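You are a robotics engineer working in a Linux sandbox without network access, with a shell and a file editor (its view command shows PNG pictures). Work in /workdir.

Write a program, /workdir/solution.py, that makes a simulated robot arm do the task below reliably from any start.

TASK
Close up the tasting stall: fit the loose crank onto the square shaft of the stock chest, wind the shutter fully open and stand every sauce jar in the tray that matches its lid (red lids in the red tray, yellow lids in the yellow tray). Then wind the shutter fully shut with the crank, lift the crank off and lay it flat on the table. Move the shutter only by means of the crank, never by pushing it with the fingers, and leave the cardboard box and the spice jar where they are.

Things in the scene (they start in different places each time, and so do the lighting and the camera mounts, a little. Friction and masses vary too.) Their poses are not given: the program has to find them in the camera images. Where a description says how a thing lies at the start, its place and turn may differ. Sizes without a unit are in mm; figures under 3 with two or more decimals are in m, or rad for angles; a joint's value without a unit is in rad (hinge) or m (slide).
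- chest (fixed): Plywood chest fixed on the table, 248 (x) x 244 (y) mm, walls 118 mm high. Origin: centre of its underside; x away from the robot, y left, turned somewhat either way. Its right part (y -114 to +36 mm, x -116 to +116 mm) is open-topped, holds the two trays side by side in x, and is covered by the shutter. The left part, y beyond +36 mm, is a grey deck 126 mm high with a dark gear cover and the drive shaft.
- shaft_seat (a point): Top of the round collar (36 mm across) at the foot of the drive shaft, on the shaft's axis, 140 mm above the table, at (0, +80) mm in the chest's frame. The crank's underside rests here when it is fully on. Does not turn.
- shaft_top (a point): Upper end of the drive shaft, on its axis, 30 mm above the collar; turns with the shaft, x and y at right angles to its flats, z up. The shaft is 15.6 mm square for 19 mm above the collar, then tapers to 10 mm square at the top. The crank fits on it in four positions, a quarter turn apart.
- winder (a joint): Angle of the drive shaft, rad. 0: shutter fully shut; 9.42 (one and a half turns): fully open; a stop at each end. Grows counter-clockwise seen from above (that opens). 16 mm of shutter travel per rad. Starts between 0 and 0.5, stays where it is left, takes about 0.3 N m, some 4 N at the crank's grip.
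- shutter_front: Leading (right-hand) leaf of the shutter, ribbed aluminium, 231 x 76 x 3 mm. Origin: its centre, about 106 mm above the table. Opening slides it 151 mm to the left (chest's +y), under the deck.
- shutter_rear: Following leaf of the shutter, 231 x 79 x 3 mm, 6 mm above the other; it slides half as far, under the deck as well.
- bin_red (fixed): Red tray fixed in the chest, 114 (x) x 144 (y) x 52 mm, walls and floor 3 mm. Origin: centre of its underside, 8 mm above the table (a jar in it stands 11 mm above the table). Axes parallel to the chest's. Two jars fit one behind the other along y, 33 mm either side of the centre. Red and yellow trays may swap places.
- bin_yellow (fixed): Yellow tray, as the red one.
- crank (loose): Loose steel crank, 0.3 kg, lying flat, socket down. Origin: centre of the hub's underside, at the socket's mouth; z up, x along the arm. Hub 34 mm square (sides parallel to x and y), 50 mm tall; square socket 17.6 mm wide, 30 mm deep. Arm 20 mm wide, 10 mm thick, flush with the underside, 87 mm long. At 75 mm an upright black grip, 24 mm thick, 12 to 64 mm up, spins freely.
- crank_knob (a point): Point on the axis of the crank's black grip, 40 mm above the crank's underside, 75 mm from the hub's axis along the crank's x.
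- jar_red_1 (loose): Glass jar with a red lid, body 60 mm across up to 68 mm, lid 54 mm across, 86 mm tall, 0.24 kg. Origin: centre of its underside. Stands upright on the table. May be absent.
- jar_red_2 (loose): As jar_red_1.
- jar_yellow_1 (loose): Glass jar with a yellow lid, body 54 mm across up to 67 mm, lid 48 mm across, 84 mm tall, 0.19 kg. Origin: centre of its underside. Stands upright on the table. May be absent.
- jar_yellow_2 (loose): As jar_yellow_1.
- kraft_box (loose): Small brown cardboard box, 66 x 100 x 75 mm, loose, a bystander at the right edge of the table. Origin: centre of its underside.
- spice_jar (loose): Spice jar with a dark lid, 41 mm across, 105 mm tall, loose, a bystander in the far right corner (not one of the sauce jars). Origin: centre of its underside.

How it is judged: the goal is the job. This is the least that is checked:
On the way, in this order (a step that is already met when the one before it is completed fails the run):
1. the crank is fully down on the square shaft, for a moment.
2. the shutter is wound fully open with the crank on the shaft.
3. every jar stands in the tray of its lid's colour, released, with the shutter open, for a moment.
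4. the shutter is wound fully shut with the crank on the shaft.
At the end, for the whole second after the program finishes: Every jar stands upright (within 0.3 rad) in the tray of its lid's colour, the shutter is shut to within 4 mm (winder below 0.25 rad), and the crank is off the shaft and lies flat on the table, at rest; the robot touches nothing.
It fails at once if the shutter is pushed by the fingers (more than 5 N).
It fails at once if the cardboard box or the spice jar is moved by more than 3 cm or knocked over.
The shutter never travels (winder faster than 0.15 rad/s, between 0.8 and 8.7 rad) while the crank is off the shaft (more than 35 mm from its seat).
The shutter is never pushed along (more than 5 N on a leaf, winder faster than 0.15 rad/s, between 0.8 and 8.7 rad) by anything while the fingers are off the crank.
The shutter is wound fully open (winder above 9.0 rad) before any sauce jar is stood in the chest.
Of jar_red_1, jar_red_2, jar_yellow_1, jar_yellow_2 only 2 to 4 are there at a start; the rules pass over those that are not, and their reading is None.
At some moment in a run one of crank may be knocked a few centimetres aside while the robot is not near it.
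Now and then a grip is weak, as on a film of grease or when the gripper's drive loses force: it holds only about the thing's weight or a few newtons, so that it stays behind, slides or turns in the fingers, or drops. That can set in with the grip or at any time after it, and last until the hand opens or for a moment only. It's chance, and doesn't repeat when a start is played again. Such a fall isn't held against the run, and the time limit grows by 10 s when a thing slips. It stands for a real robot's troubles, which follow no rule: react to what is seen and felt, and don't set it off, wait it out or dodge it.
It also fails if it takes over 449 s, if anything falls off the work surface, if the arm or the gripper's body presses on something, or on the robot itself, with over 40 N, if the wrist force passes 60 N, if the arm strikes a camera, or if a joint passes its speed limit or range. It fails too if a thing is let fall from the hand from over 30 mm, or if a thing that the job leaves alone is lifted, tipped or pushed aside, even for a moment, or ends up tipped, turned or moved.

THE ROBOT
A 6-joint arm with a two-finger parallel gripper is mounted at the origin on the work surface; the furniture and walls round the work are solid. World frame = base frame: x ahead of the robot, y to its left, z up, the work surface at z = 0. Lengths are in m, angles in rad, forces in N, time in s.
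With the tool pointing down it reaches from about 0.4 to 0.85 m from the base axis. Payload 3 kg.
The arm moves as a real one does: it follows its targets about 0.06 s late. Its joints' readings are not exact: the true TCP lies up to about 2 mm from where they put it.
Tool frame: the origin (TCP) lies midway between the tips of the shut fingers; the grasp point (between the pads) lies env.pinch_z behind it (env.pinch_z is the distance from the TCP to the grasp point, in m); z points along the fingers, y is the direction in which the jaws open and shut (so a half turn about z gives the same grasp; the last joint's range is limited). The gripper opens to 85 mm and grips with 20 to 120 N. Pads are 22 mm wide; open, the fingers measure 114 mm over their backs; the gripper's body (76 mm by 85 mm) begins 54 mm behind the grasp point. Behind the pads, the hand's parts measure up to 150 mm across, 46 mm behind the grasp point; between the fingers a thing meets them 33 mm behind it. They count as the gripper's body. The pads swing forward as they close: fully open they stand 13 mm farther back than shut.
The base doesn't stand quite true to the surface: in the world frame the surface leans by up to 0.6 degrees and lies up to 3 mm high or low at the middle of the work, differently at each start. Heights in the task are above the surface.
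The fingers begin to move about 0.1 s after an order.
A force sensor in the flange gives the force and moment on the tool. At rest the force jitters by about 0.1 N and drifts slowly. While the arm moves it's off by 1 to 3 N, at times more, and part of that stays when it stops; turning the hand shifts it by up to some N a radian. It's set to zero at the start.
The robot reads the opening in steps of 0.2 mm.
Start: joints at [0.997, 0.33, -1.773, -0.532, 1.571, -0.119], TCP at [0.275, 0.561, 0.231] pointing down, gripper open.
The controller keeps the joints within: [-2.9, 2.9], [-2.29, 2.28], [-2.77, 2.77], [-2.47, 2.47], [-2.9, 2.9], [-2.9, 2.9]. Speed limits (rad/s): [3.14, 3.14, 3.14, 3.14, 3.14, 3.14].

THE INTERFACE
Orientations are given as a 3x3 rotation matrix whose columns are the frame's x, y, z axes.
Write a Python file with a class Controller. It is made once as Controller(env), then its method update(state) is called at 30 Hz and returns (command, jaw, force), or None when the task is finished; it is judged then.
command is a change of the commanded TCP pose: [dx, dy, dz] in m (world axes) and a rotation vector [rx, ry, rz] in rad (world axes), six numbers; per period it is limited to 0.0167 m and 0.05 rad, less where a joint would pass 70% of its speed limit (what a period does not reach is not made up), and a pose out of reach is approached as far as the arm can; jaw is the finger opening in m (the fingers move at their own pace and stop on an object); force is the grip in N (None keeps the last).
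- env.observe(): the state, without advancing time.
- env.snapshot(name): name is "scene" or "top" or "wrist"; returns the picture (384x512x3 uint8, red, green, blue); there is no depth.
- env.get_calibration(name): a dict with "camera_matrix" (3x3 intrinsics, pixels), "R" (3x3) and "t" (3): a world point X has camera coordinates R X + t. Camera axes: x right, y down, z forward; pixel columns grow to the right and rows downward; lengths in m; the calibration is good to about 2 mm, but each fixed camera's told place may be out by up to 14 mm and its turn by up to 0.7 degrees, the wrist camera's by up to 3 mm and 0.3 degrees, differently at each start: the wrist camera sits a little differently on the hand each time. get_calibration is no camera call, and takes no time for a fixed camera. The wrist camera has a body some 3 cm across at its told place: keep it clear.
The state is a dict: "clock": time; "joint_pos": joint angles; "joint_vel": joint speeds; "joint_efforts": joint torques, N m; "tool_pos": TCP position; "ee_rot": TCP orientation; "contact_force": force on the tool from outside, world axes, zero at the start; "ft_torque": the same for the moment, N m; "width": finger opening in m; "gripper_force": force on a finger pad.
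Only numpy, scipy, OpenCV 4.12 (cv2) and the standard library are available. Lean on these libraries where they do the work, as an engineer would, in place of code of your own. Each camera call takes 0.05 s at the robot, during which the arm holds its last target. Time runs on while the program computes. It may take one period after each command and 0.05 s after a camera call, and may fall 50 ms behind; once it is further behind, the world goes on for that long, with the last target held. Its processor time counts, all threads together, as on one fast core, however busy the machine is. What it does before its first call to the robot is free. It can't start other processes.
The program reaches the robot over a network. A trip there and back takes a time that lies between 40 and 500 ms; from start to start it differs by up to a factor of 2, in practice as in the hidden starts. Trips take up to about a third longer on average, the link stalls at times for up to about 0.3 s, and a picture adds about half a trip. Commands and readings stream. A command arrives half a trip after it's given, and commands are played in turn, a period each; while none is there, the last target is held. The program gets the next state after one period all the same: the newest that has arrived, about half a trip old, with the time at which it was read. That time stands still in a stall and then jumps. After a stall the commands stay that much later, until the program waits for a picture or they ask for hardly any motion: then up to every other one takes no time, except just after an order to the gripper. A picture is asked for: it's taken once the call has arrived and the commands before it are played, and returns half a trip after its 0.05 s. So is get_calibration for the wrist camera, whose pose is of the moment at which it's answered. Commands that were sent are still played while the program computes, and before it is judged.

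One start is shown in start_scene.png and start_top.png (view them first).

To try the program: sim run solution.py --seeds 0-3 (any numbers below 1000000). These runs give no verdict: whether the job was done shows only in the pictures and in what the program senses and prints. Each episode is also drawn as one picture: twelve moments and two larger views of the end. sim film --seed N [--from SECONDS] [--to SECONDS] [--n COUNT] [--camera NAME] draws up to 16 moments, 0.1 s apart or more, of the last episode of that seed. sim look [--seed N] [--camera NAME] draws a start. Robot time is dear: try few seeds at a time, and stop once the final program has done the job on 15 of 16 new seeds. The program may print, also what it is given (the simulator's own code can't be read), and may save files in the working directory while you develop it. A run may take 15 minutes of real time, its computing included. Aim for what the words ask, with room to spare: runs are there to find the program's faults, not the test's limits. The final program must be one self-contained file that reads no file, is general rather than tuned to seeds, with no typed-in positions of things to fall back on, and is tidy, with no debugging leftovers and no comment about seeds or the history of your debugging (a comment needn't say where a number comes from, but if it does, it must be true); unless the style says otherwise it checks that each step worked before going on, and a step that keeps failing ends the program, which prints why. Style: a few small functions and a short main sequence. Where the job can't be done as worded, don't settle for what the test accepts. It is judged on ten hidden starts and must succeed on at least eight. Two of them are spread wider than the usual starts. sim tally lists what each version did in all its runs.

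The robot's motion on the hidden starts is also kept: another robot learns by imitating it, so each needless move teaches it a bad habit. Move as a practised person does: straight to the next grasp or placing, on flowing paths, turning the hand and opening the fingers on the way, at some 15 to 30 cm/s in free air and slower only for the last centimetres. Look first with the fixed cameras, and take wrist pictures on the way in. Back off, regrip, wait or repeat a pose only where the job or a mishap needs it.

View /workdir/start_scene.png

View /workdir/start_top.png

```bash
cd /workdir; ls -la; sim --help; sim run --help; sim look --help; sim film --help; nproc; python3 -V
```

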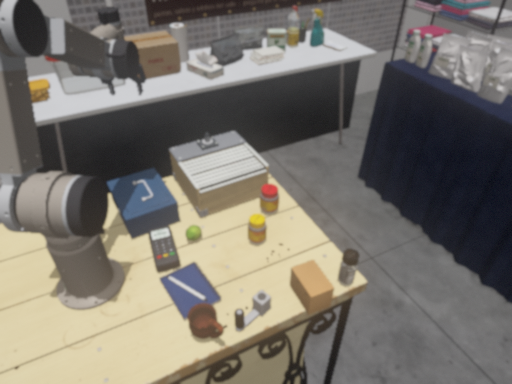

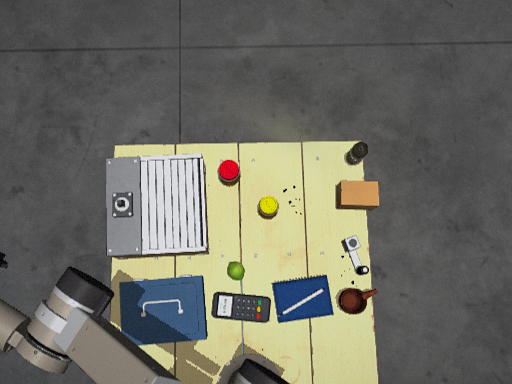

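```text
total 580
drwxr-xr-x  3 agent agent   4096 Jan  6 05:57 .
drwxr-xr-x 23 root  root    4096 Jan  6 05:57 ..
drwxr-xr-x  2 agent agent   4096 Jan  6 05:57 pics
-rw-r--r--  1 agent agent 258933 Jan  1  1970 start_scene.png
-rw-r--r--  1 agent agent 316358 Jan  1  1970 start_top.png
usage: sim [-h] {run,look,film,tally} ...

positional arguments:
  {run,look,film,tally}

options:
  -h, --help            show this help message and exit
usage: sim run [-h] [--seeds SEEDS] [--film] program

positional arguments:
  program

options:
  -h, --help     show this help message and exit
  --seeds SEEDS
  --film
usage: sim look [-h] [--seed SEED] [--camera CAMERA]

options:
  -h, --help       show this help message and exit
  --seed SEED
  --camera CAMERA
usage: sim film [-h] [--seed SEED] [--from START] [--to STOP] [--n N]
                [--camera CAMERA]

options:
  -h, --help       show this help message and exit
  --seed SEED
  --from START
  --to STOP
  --n N
  --camera CAMERA
4
Python 3.13.15
```

```bash
cd /workdir; for s in 0 1 2 3 4 5 6 7; do sim look --seed $s --camera top; done; sim look --seed 0 --camera wrist; sim look --seed 1; ls -la pics; sim tally; python3 -c "import cv2,scipy,numpy;print(cv2.__version__,scipy.__version__,numpy.__version__)"; pip list 2>/dev/null
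```

```text
picture: /workdir/pics/look_1.png
picture: /workdir/pics/look_2.png
picture: /workdir/pics/look_3.png
picture: /workdir/pics/look_4.png
picture: /workdir/pics/look_5.png
picture: /workdir/pics/look_6.png
picture: /workdir/pics/look_7.png
picture: /workdir/pics/look_8.png
picture: /workdir/pics/look_9.png
picture: /workdir/pics/look_10.png
total 3080
drwxr-xr-x 2 agent agent   4096 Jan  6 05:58 .
drwxr-xr-x 3 agent agent   4096 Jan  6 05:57 ..
-rw-r--r-- 1 agent agent 318066 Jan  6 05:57 look_1.png
-rw-r--r-- 1 agent agent 266860 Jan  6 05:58 look_10.png
-rw-r--r-- 1 agent agent 317869 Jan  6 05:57 look_2.png
-rw-r--r-- 1 agent agent 320172 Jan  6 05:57 look_3.png
-rw-r--r-- 1 agent agent 315056 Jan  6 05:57 look_4.png
-rw-r--r-- 1 agent agent 317402 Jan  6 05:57 look_5.png
-rw-r--r-- 1 agent agent 317097 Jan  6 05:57 look_6.png
-rw-r--r-- 1 agent agent 318375 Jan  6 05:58 look_7.png
-rw-r--r-- 1 agent agent 322106 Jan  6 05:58 look_8.png
-rw-r--r-- 1 agent agent 314086 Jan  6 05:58 look_9.png
no runs yet
4.12.0 1.16.1 2.3.5
```

```bash
cd /workdir; mkdir -p dev; python3 -c "
import cv2,numpy as np
ims=[cv2.resize(cv2.imread(f'pics/look_{i}.png')[100:384,70:430],None,fx=1.4,fy=1.4,interpolation=cv2.INTER_CUBIC) for i in range(1,9)]
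cv2.imwrite('dev/m.png',np.vstack([np.hstack(ims[:4]),np.hstack(ims[4:])]))"
```

View /workdir/dev/m.png

View /workdir/pics/look_9.png

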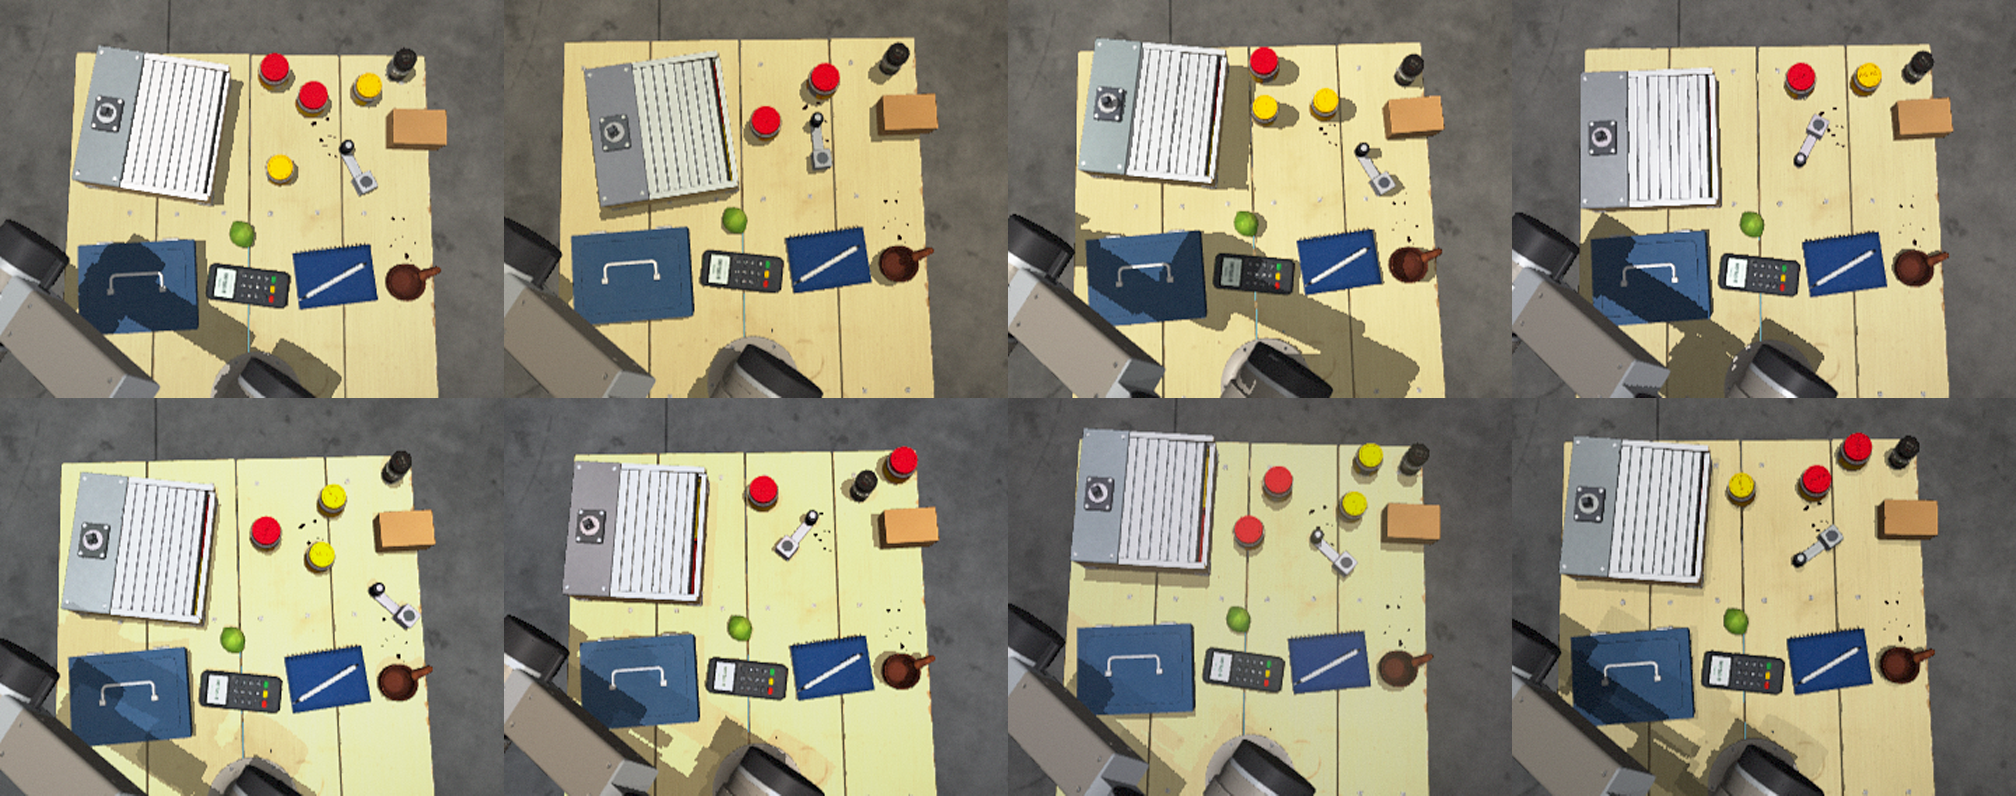

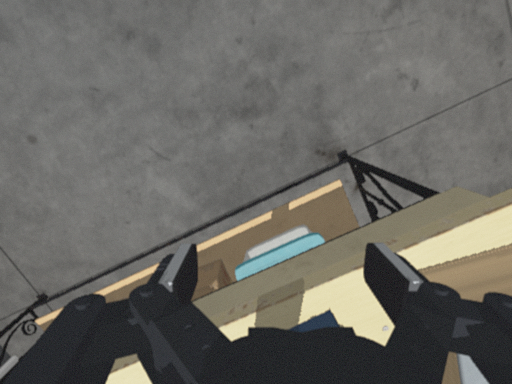

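```bash
cd /workdir; cat > dev/p0.py <<'E'
import numpy as np, pickle
np.set_printoptions(precision=4,suppress=True)
class Controller:
    def __init__(s,env):
        s.env=env; s.n=0
        print([a for a in dir(env) if not a.startswith('_')], env.pinch_z)
        st=env.observe(); print(st)
        for c in ('scene','top','wrist'):
            k=env.get_calibration(c); print(c,k, -k['R'].T@k['t'] if hasattr(k['R'],'T') else None, env.observe()['clock'])
        R=np.array(k['R']);t=np.array(k['t']);E=np.array(st['ee_rot'])
        print('cam in tool',E.T@(-R.T@t-st['tool_pos']),E.T@R.T)
        for c in ('scene','top','wrist'):
            env.snapshot(c); print(env.observe()['clock'])
    def update(s,st):
        s.n+=1
        print(s.n,st['clock'],st['tool_pos'],st['width'],st['contact_force'],st['gripper_force'])
        if s.n>55: return None
        return [0,0,0.005 if s.n<15 else 0,0,0,0],0.0,40
E
sim run dev/p0.py --seeds 0
```

```text
seed 0: ran (5.48 s)
  peaks (forces smoothed over 0.04 s; joint_speed as a share of its limit): {'wrist_N': 1.53, 'joint_speed': 0.15}
  printed:
    ['Unreachable', 'get_calibration', 'observe', 'pinch_z', 'snapshot'] 0.0187
    {'clock': 0.0, 'joint_pos': array([ 0.997 ,  0.3304, -1.7732, -0.5317,  1.5708, -0.1191]), 'joint_vel': array([ 0.001 , -0.0007, -0.0017, -0.0008, -0.0014, -0.    ]), 'joint_efforts': array([ -0.0848, -49.5066,  28.0509,  -5.6354,  -0.0106,   0.0017]), 'tool_pos': array([0.2744, 0.5613, 0.2308]), 'ee_rot': array([[ 0.4392,  0.8984, -0.0006],
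           [ 0.8984, -0.4392, -0.0009],
           [-0.0011, -0.0001, -1.    ]]), 'contact_force': array([0., 0., 0.]), 'ft_torque': array([-0.    , -0.0005,  0.0003]), 'gripper_force': 0.0, 'width': 0.085484}
    scene {'camera_matrix': array([[395.2786,   0.    , 257.0361],
           [  0.    , 395.2786, 194.0229],
           [  0.    ,   0.    ,   1.    ]]), 'R': array([[ 0.8947, -0.4455, -0.0339],
           [-0.2995, -0.5417, -0.7854],
           [ 0.3315,  0.7128, -0.6181]]), 't': array([-0.4081,  0.2333,  1.0831])} [ 0.076  -0.8275  0.8388] 0.0
    top {'camera_matrix': array([[523.3505,   0.    , 246.6345],
           [  0.    , 523.3505, 193.0814],
           [  0.    ,   0.    ,   1.    ]]), 'R': array([[-0.0031, -1.    , -0.0038],
           [-0.9835,  0.0037, -0.1807],
           [ 0.1807,  0.0032, -0.9835]]), 't': array([0.0205, 0.5012, 1.3513])} [0.2488 0.0143 1.4197] 0.0
    wrist {'camera_matrix': array([[278.4665,   0.    , 255.6182],
           [  0.    , 278.4665, 195.0949],
           [  0.    ,   0.    ,   1.    ]]), 'R': array([[ 0.8987, -0.4386, -0.0002],
           [-0.4221, -0.865 ,  0.2714],
           [-0.1192, -0.2438, -0.9625]]), 't': array([0.0114, 0.5657, 0.5471])} [0.2937 0.6277 0.373 ] 0.1917
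    cam in tool [ 0.068  -0.0118 -0.1423] [[ 0.0007 -0.9628 -0.2703]
     [ 1.      0.0007  0.0001]
     [ 0.0001 -0.2703  0.9628]]
    0.7667
    1.3417
    1.975
    1 1.975 [0.2744 0.5612 0.2307] 0.085484 [ 0.0935 -0.2159 -0.0406] 0.0
    2 2.0083 [0.2744 0.5613 0.2307] 0.085484 [0.1897 0.0203 0.084 ] 0.0
    3 2.025 [0.2744 0.5613 0.2308] 0.085484 [-0.0525  0.1776 -0.0458] 0.0
    4 2.0583 [0.2744 0.5613 0.2307] 0.085484 [ 0.1339  0.1208 -0.0239] 0.0
    5 2.0917 [0.2744 0.5613 0.2307] 0.085484 [ 0.1991 -0.1895 -0.2327] 0.0
    6 2.1417 [0.2744 0.5613 0.2307] 0.085484 [0.3052 0.0869 0.0475] 0.0
    7 2.1667 [0.2744 0.5613 0.2307] 0.085484 [-0.0203 -0.0184 -0.1016] 0.0
    8 2.175 [0.2744 0.5612 0.2307] 0.085484 [ 0.0024 -0.0523 -0.1209] 0.0
    9 2.2083 [0.2744 0.5613 0.2308] 0.085484 [-0.2365  0.1151 -0.029 ] 0.0
    10 2.275 [0.2744 0.5613 0.2307] 0.085484 [ 0.0294  0.3043 -0.1365] 0.0
    11 2.3 [0.2744 0.5613 0.2307] 0.085484 [-0.037   0.0836 -0.1774] 0.0
    12 2.3083 [0.2744 0.5613 0.2307] 0.085484 [ 0.0659  0.0698 -0.2144] 0.0
    13 2.3417 [0.2744 0.5613 0.2307] 0.085484 [ 0.2112  0.0668 -0.0885] 0.0
    14 2.3917 [0.2744 0.5613 0.2307] 0.085484 [ 0.3403  0.1995 -0.5863] 0.0
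    15 2.425 [0.2744 0.5612 0.2319] 0.085484 [-0.1999  0.1564 -2.8737] 0.0
    16 2.4667 [0.2743 0.5611 0.2363] 0.085484 [-0.1654  0.6082 -1.4578] 0.0
    17 2.5 [0.2744 0.5611 0.2411] 0.082044 [-0.6904  0.042  -1.7219] 0.0
    18 2.525 [0.2744 0.5612 0.245 ] 0.078776 [-1.435  -0.1715 -0.3793] 0.0
    19 2.5583 [0.2745 0.5614 0.2502] 0.07430400000000001 [-0.1465  0.2424  0.1098] 0.0
    20 2.5833 [0.2745 0.5614 0.2541] 0.070864 [-0.1737  0.4228 -0.319 ] 0.0
    21 2.5917 [0.2746 0.5614 0.2553] 0.069832 [-1.1705  0.2141 -0.6702] 0.0
    22 2.625 [0.2745 0.5615 0.2604] 0.065016 [-0.0815 -0.4133 -0.8751] 0.0
    23 2.7 [0.2746 0.5615 0.2717] 0.05418 [-0.4356  1.0037 -1.9108] 0.0
    24 2.725 [0.2745 0.5615 0.2754] 0.050396 [ 0.3203  0.8158 -2.2142] 0.0
    25 2.7417 [0.2745 0.5615 0.2779] 0.047816000000000004 [ 0.0846  1.5036 -2.0931] 0.0
    26 2.775 [0.2746 0.5615 0.2829] 0.042656 [ 0.4393  1.0434 -2.1944] 0.0
    27 2.8333 [0.2746 0.5616 0.2917] 0.03354 [ 0.1691  1.0755 -0.7034] 0.0
    28 2.8583 [0.2746 0.5616 0.2953] 0.029584000000000003 [-0.4881 -0.2442  1.1965] 0.0
    29 2.8583 [0.2746 0.5616 0.2953] 0.029584000000000003 [-0.4881 -0.2442  1.1965] 0.0
    30 2.8917 [0.2747 0.5617 0.2988] 0.024252 [-0.0507 -0.6794  1.871 ] 0.0
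    31 2.925 [0.2747 0.5618 0.3002] 0.01892 [0.8097 0.2157 0.1825] 0.0
    32 3.0 [0.2746 0.5615 0.3002] 0.007224 [ 0.0194 -0.1362 -0.7779] 0.0
    33 3.0417 [0.2745 0.5614 0.3   ] 0.001204 [ 0.1601  0.7061 -0.6888] 0.0
    34 3.075 [0.2745 0.5613 0.3   ] 0.000172 [ 0.6729  0.6707 -0.8405] 0.0
    35 3.075 [0.2745 0.5613 0.3   ] 0.000172 [ 0.6729  0.6707 -0.8405] 0.0
    36 3.1083 [0.2744 0.5613 0.2999] 0.0 [ 0.8184  0.9865 -0.78  ] 0.0
    37 3.1417 [0.2744 0.5612 0.2998] 0.0 [ 0.5915  0.2523 -0.8498] 0.0
    38 3.2083 [0.2745 0.5614 0.3002] 0.0 [ 0.0508 -0.0334 -0.8147] 0.0
    39 3.2417 [0.2746 0.5615 0.3005] 0.0 [ 0.1852  0.1397 -0.1864] 0.0
    40 3.275 [0.2745 0.5616 0.3005] 0.0 [ 0.1551  0.3631 -0.2958] 0.0
    41 3.2833 [0.2746 0.5616 0.3006] 0.0 [ 0.0075  0.3636 -0.2434] 0.0
    42 3.3167 [0.2746 0.5615 0.3008] 0.0 [ 0.1135 -0.299  -0.3544] 0.0
    43 3.3583 [0.2745 0.5615 0.3011] 0.0 [-0.4253 -0.2187 -0.4977] 0.0
    44 3.3917 [0.2746 0.5615 0.3012] 0.0 [-0.236   0.0019 -0.1409] 0.0
    45 3.4333 [0.2745 0.5615 0.3013] 0.0 [-0.3993  0.0664 -0.4536] 0.0
    46 3.4667 [0.2746 0.5614 0.3013] 0.0 [-0.6644  0.3198 -0.5798] 0.0
    47 3.5083 [0.2745 0.5614 0.3013] 0.0 [-0.4227  0.2472 -0.5642] 0.0
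    48 3.5417 [0.2745 0.5614 0.3013] 0.0 [-0.4919  0.1476 -0.4225] 0.0
    49 3.5583 [0.2745 0.5614 0.3012] 0.0 [-0.6089  0.1837 -0.2839] 0.0
    50 3.5917 [0.2745 0.5614 0.3013] 0.0 [-0.6124  0.401  -0.4459] 0.0
    51 3.625 [0.2744 0.5614 0.3013] 0.0 [-0.5147  0.2506 -0.4767] 0.0
    52 3.6667 [0.2745 0.5614 0.3013] 0.0 [-0.4226  0.1847 -0.5734] 0.0
    53 3.7 [0.2745 0.5614 0.3013] 0.0 [-0.5858  0.2809 -0.4986] 0.0
    54 3.725 [0.2745 0.5614 0.3013] 0.0 [-0.8491  0.1237 -0.5145] 0.0
    55 3.7583 [0.2745 0.5614 0.3013] 0.0 [-0.5768  0.2141 -0.5593] 0.0
    56 3.8 [0.2745 0.5614 0.3013] 0.0 [-0.5344  0.1992 -0.5777] 0.0
seed 0 drawn, picture: /workdir/pics/film_1_0.png
1 run
```

```bash
cd /workdir; cat > dev/p1.py <<'E'
import numpy as np, pickle, cv2
from scipy.spatial.transform import Rotation as Rot
np.set_printoptions(precision=4,suppress=True)
def back(c,uv,z):
    R,t=c['R'],c['t'];o=-R.T@t;d=R.T@np.linalg.solve(c['camera_matrix'],[uv[0],uv[1],1]);return o+d*(z-o[2])/d[2]
class Controller:
    def __init__(s,env):
        s.env=env; s.st=env.observe(); s.p=s.st['tool_pos'].copy(); E=s.st['ee_rot']; s.yaw=np.arctan2(E[1,0],E[0,0]); s.jaw=.085
        s.g=s.main(); s.log=[]; s.pics=[]
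    def update(s,st):
        s.st=st; s.log.append((st,s.p.copy(),s.yaw))
        c=next(s.g,None)
        if c is None:
            pickle.dump((s.log,s.pics),open('dev/p1.pkl','wb')); return None
        return c,s.jaw,40
    def move(s,p,yaw):
        p0,y0=s.p.copy(),s.yaw; n=int(30*max(np.linalg.norm(p-p0)/.18,abs(yaw-y0)/.7,.5))
        for i in range(1,n+1):
            u=i/n;u=u*u*(3-2*u); q=p0+(p-p0)*u;y=y0+(yaw-y0)*u
            c=[*(q-s.p),0,0,y-s.yaw]; s.p,s.yaw=q,y; yield c
        for i in range(4): yield [0]*6
    def snap(s,n):
        im=s.env.snapshot(n); st=s.env.observe(); c=s.env.get_calibration(n); s.pics.append((n,im,c,st,s.p.copy(),s.yaw)); print(n,st['clock'],st['tool_pos']-s.p,s.env.observe()['tool_pos']-s.p,st['joint_pos']);return c
    def look(s,p,z,yaw):
        yield from s.move(np.array([p[0]-.06*np.cos(yaw),p[1]-.06*np.sin(yaw),z]),yaw); s.snap('wrist')
    def main(s):
        c=s.snap('top'); s.snap('scene')
        sh=back(c,(70+108/1.4,100+113/1.4),.15); cr=back(c,(70+365/1.4,100+182/1.4),.05); print(sh,cr)
        yield from s.look(sh,.25,0.5)
        yield from s.look(sh,.20,0.)
        yield from s.look(sh,.20,-1.57); s.snap('top')
        s.jaw=.06
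        yield from s.look(cr,.20,-.3)
        yield from s.look(cr,.13,.4); s.snap('top')
E
sim run dev/p1.py --seeds 0; python3 -c "
import pickle,cv2,numpy as np
l,p=pickle.load(open('dev/p1.pkl','rb'))
w=[cv2.resize(x[1][...,::-1],None,fx=2,fy=2,interpolation=cv2.INTER_CUBIC) for x in p if x[0]=='wrist']
cv2.imwrite('dev/m.png',np.vstack([np.hstack(w[:2]),np.hstack([w[2],w[4]])]))
w=[cv2.resize(x[1][...,::-1],None,fx=2,fy=2,interpolation=cv2.INTER_CUBIC) for x in p if x[0]!='wrist']
cv2.imwrite('dev/m2.png',np.vstack([np.hstack(w[:2]),np.hstack(w[2:])]))"
```

View /workdir/dev/m.png

View /workdir/dev/m2.png

```text
seed 0: ran (18.03 s)
  peaks (forces smoothed over 0.04 s; joint_speed as a share of its limit): {'wrist_N': 1.57, 'joint_speed': 0.4}
  printed:
    top 0.4 [-0.     -0.     -0.0001] [-0.     -0.     -0.0001] [ 0.9971  0.3304 -1.7733 -0.5317  1.5708 -0.119 ]
    scene 1.0167 [-0.  0.  0.] [-0.  0.  0.] [ 0.9971  0.3303 -1.7732 -0.5316  1.5708 -0.1189]
    [0.5142 0.265  0.15  ] [ 0.4011 -0.2016  0.05  ]
    wrist 3.8083 [-0.0002 -0.0001  0.0004] [0.0002 0.     0.001 ] [ 0.3294  0.027  -2.077  -0.5331  1.5708 -0.1697]
    wrist 5.5667 [ 0.0013 -0.0006  0.0018] [0.0002 0.0002 0.0007] [ 0.3846  0.1402 -2.1416 -0.7123  1.5708  0.3854]
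    wrist 8.8583 [-0.0001  0.0002  0.0002] [0.0001 0.0002 0.0005] [ 0.4418  0.3391 -1.8785 -0.6471  1.5708  2.0119]
    top 9.8417 [0.0001 0.0003 0.0005] [0.0001 0.0003 0.0005] [ 0.4418  0.3391 -1.8771 -0.6454  1.5708  2.0118]
    wrist 13.4833 [-0.0002  0.0008  0.0001] [0.0001 0.0003 0.0004] [-0.6813 -0.265  -2.5137 -0.6766  1.5708 -0.3817]
    wrist 15.6 [ 0.0007 -0.0005  0.0012] [0.0002 0.     0.0006] [-0.7572  0.0768 -2.5807 -1.0884  1.5708 -1.157 ]
    top 16.5583 [0.0001 0.0002 0.0005] [0.0001 0.0002 0.0005] [-0.7572  0.0769 -2.5824 -1.0885  1.5708 -1.157 ]
seed 0 drawn, picture: /workdir/pics/film_2_0.png
1 run
```

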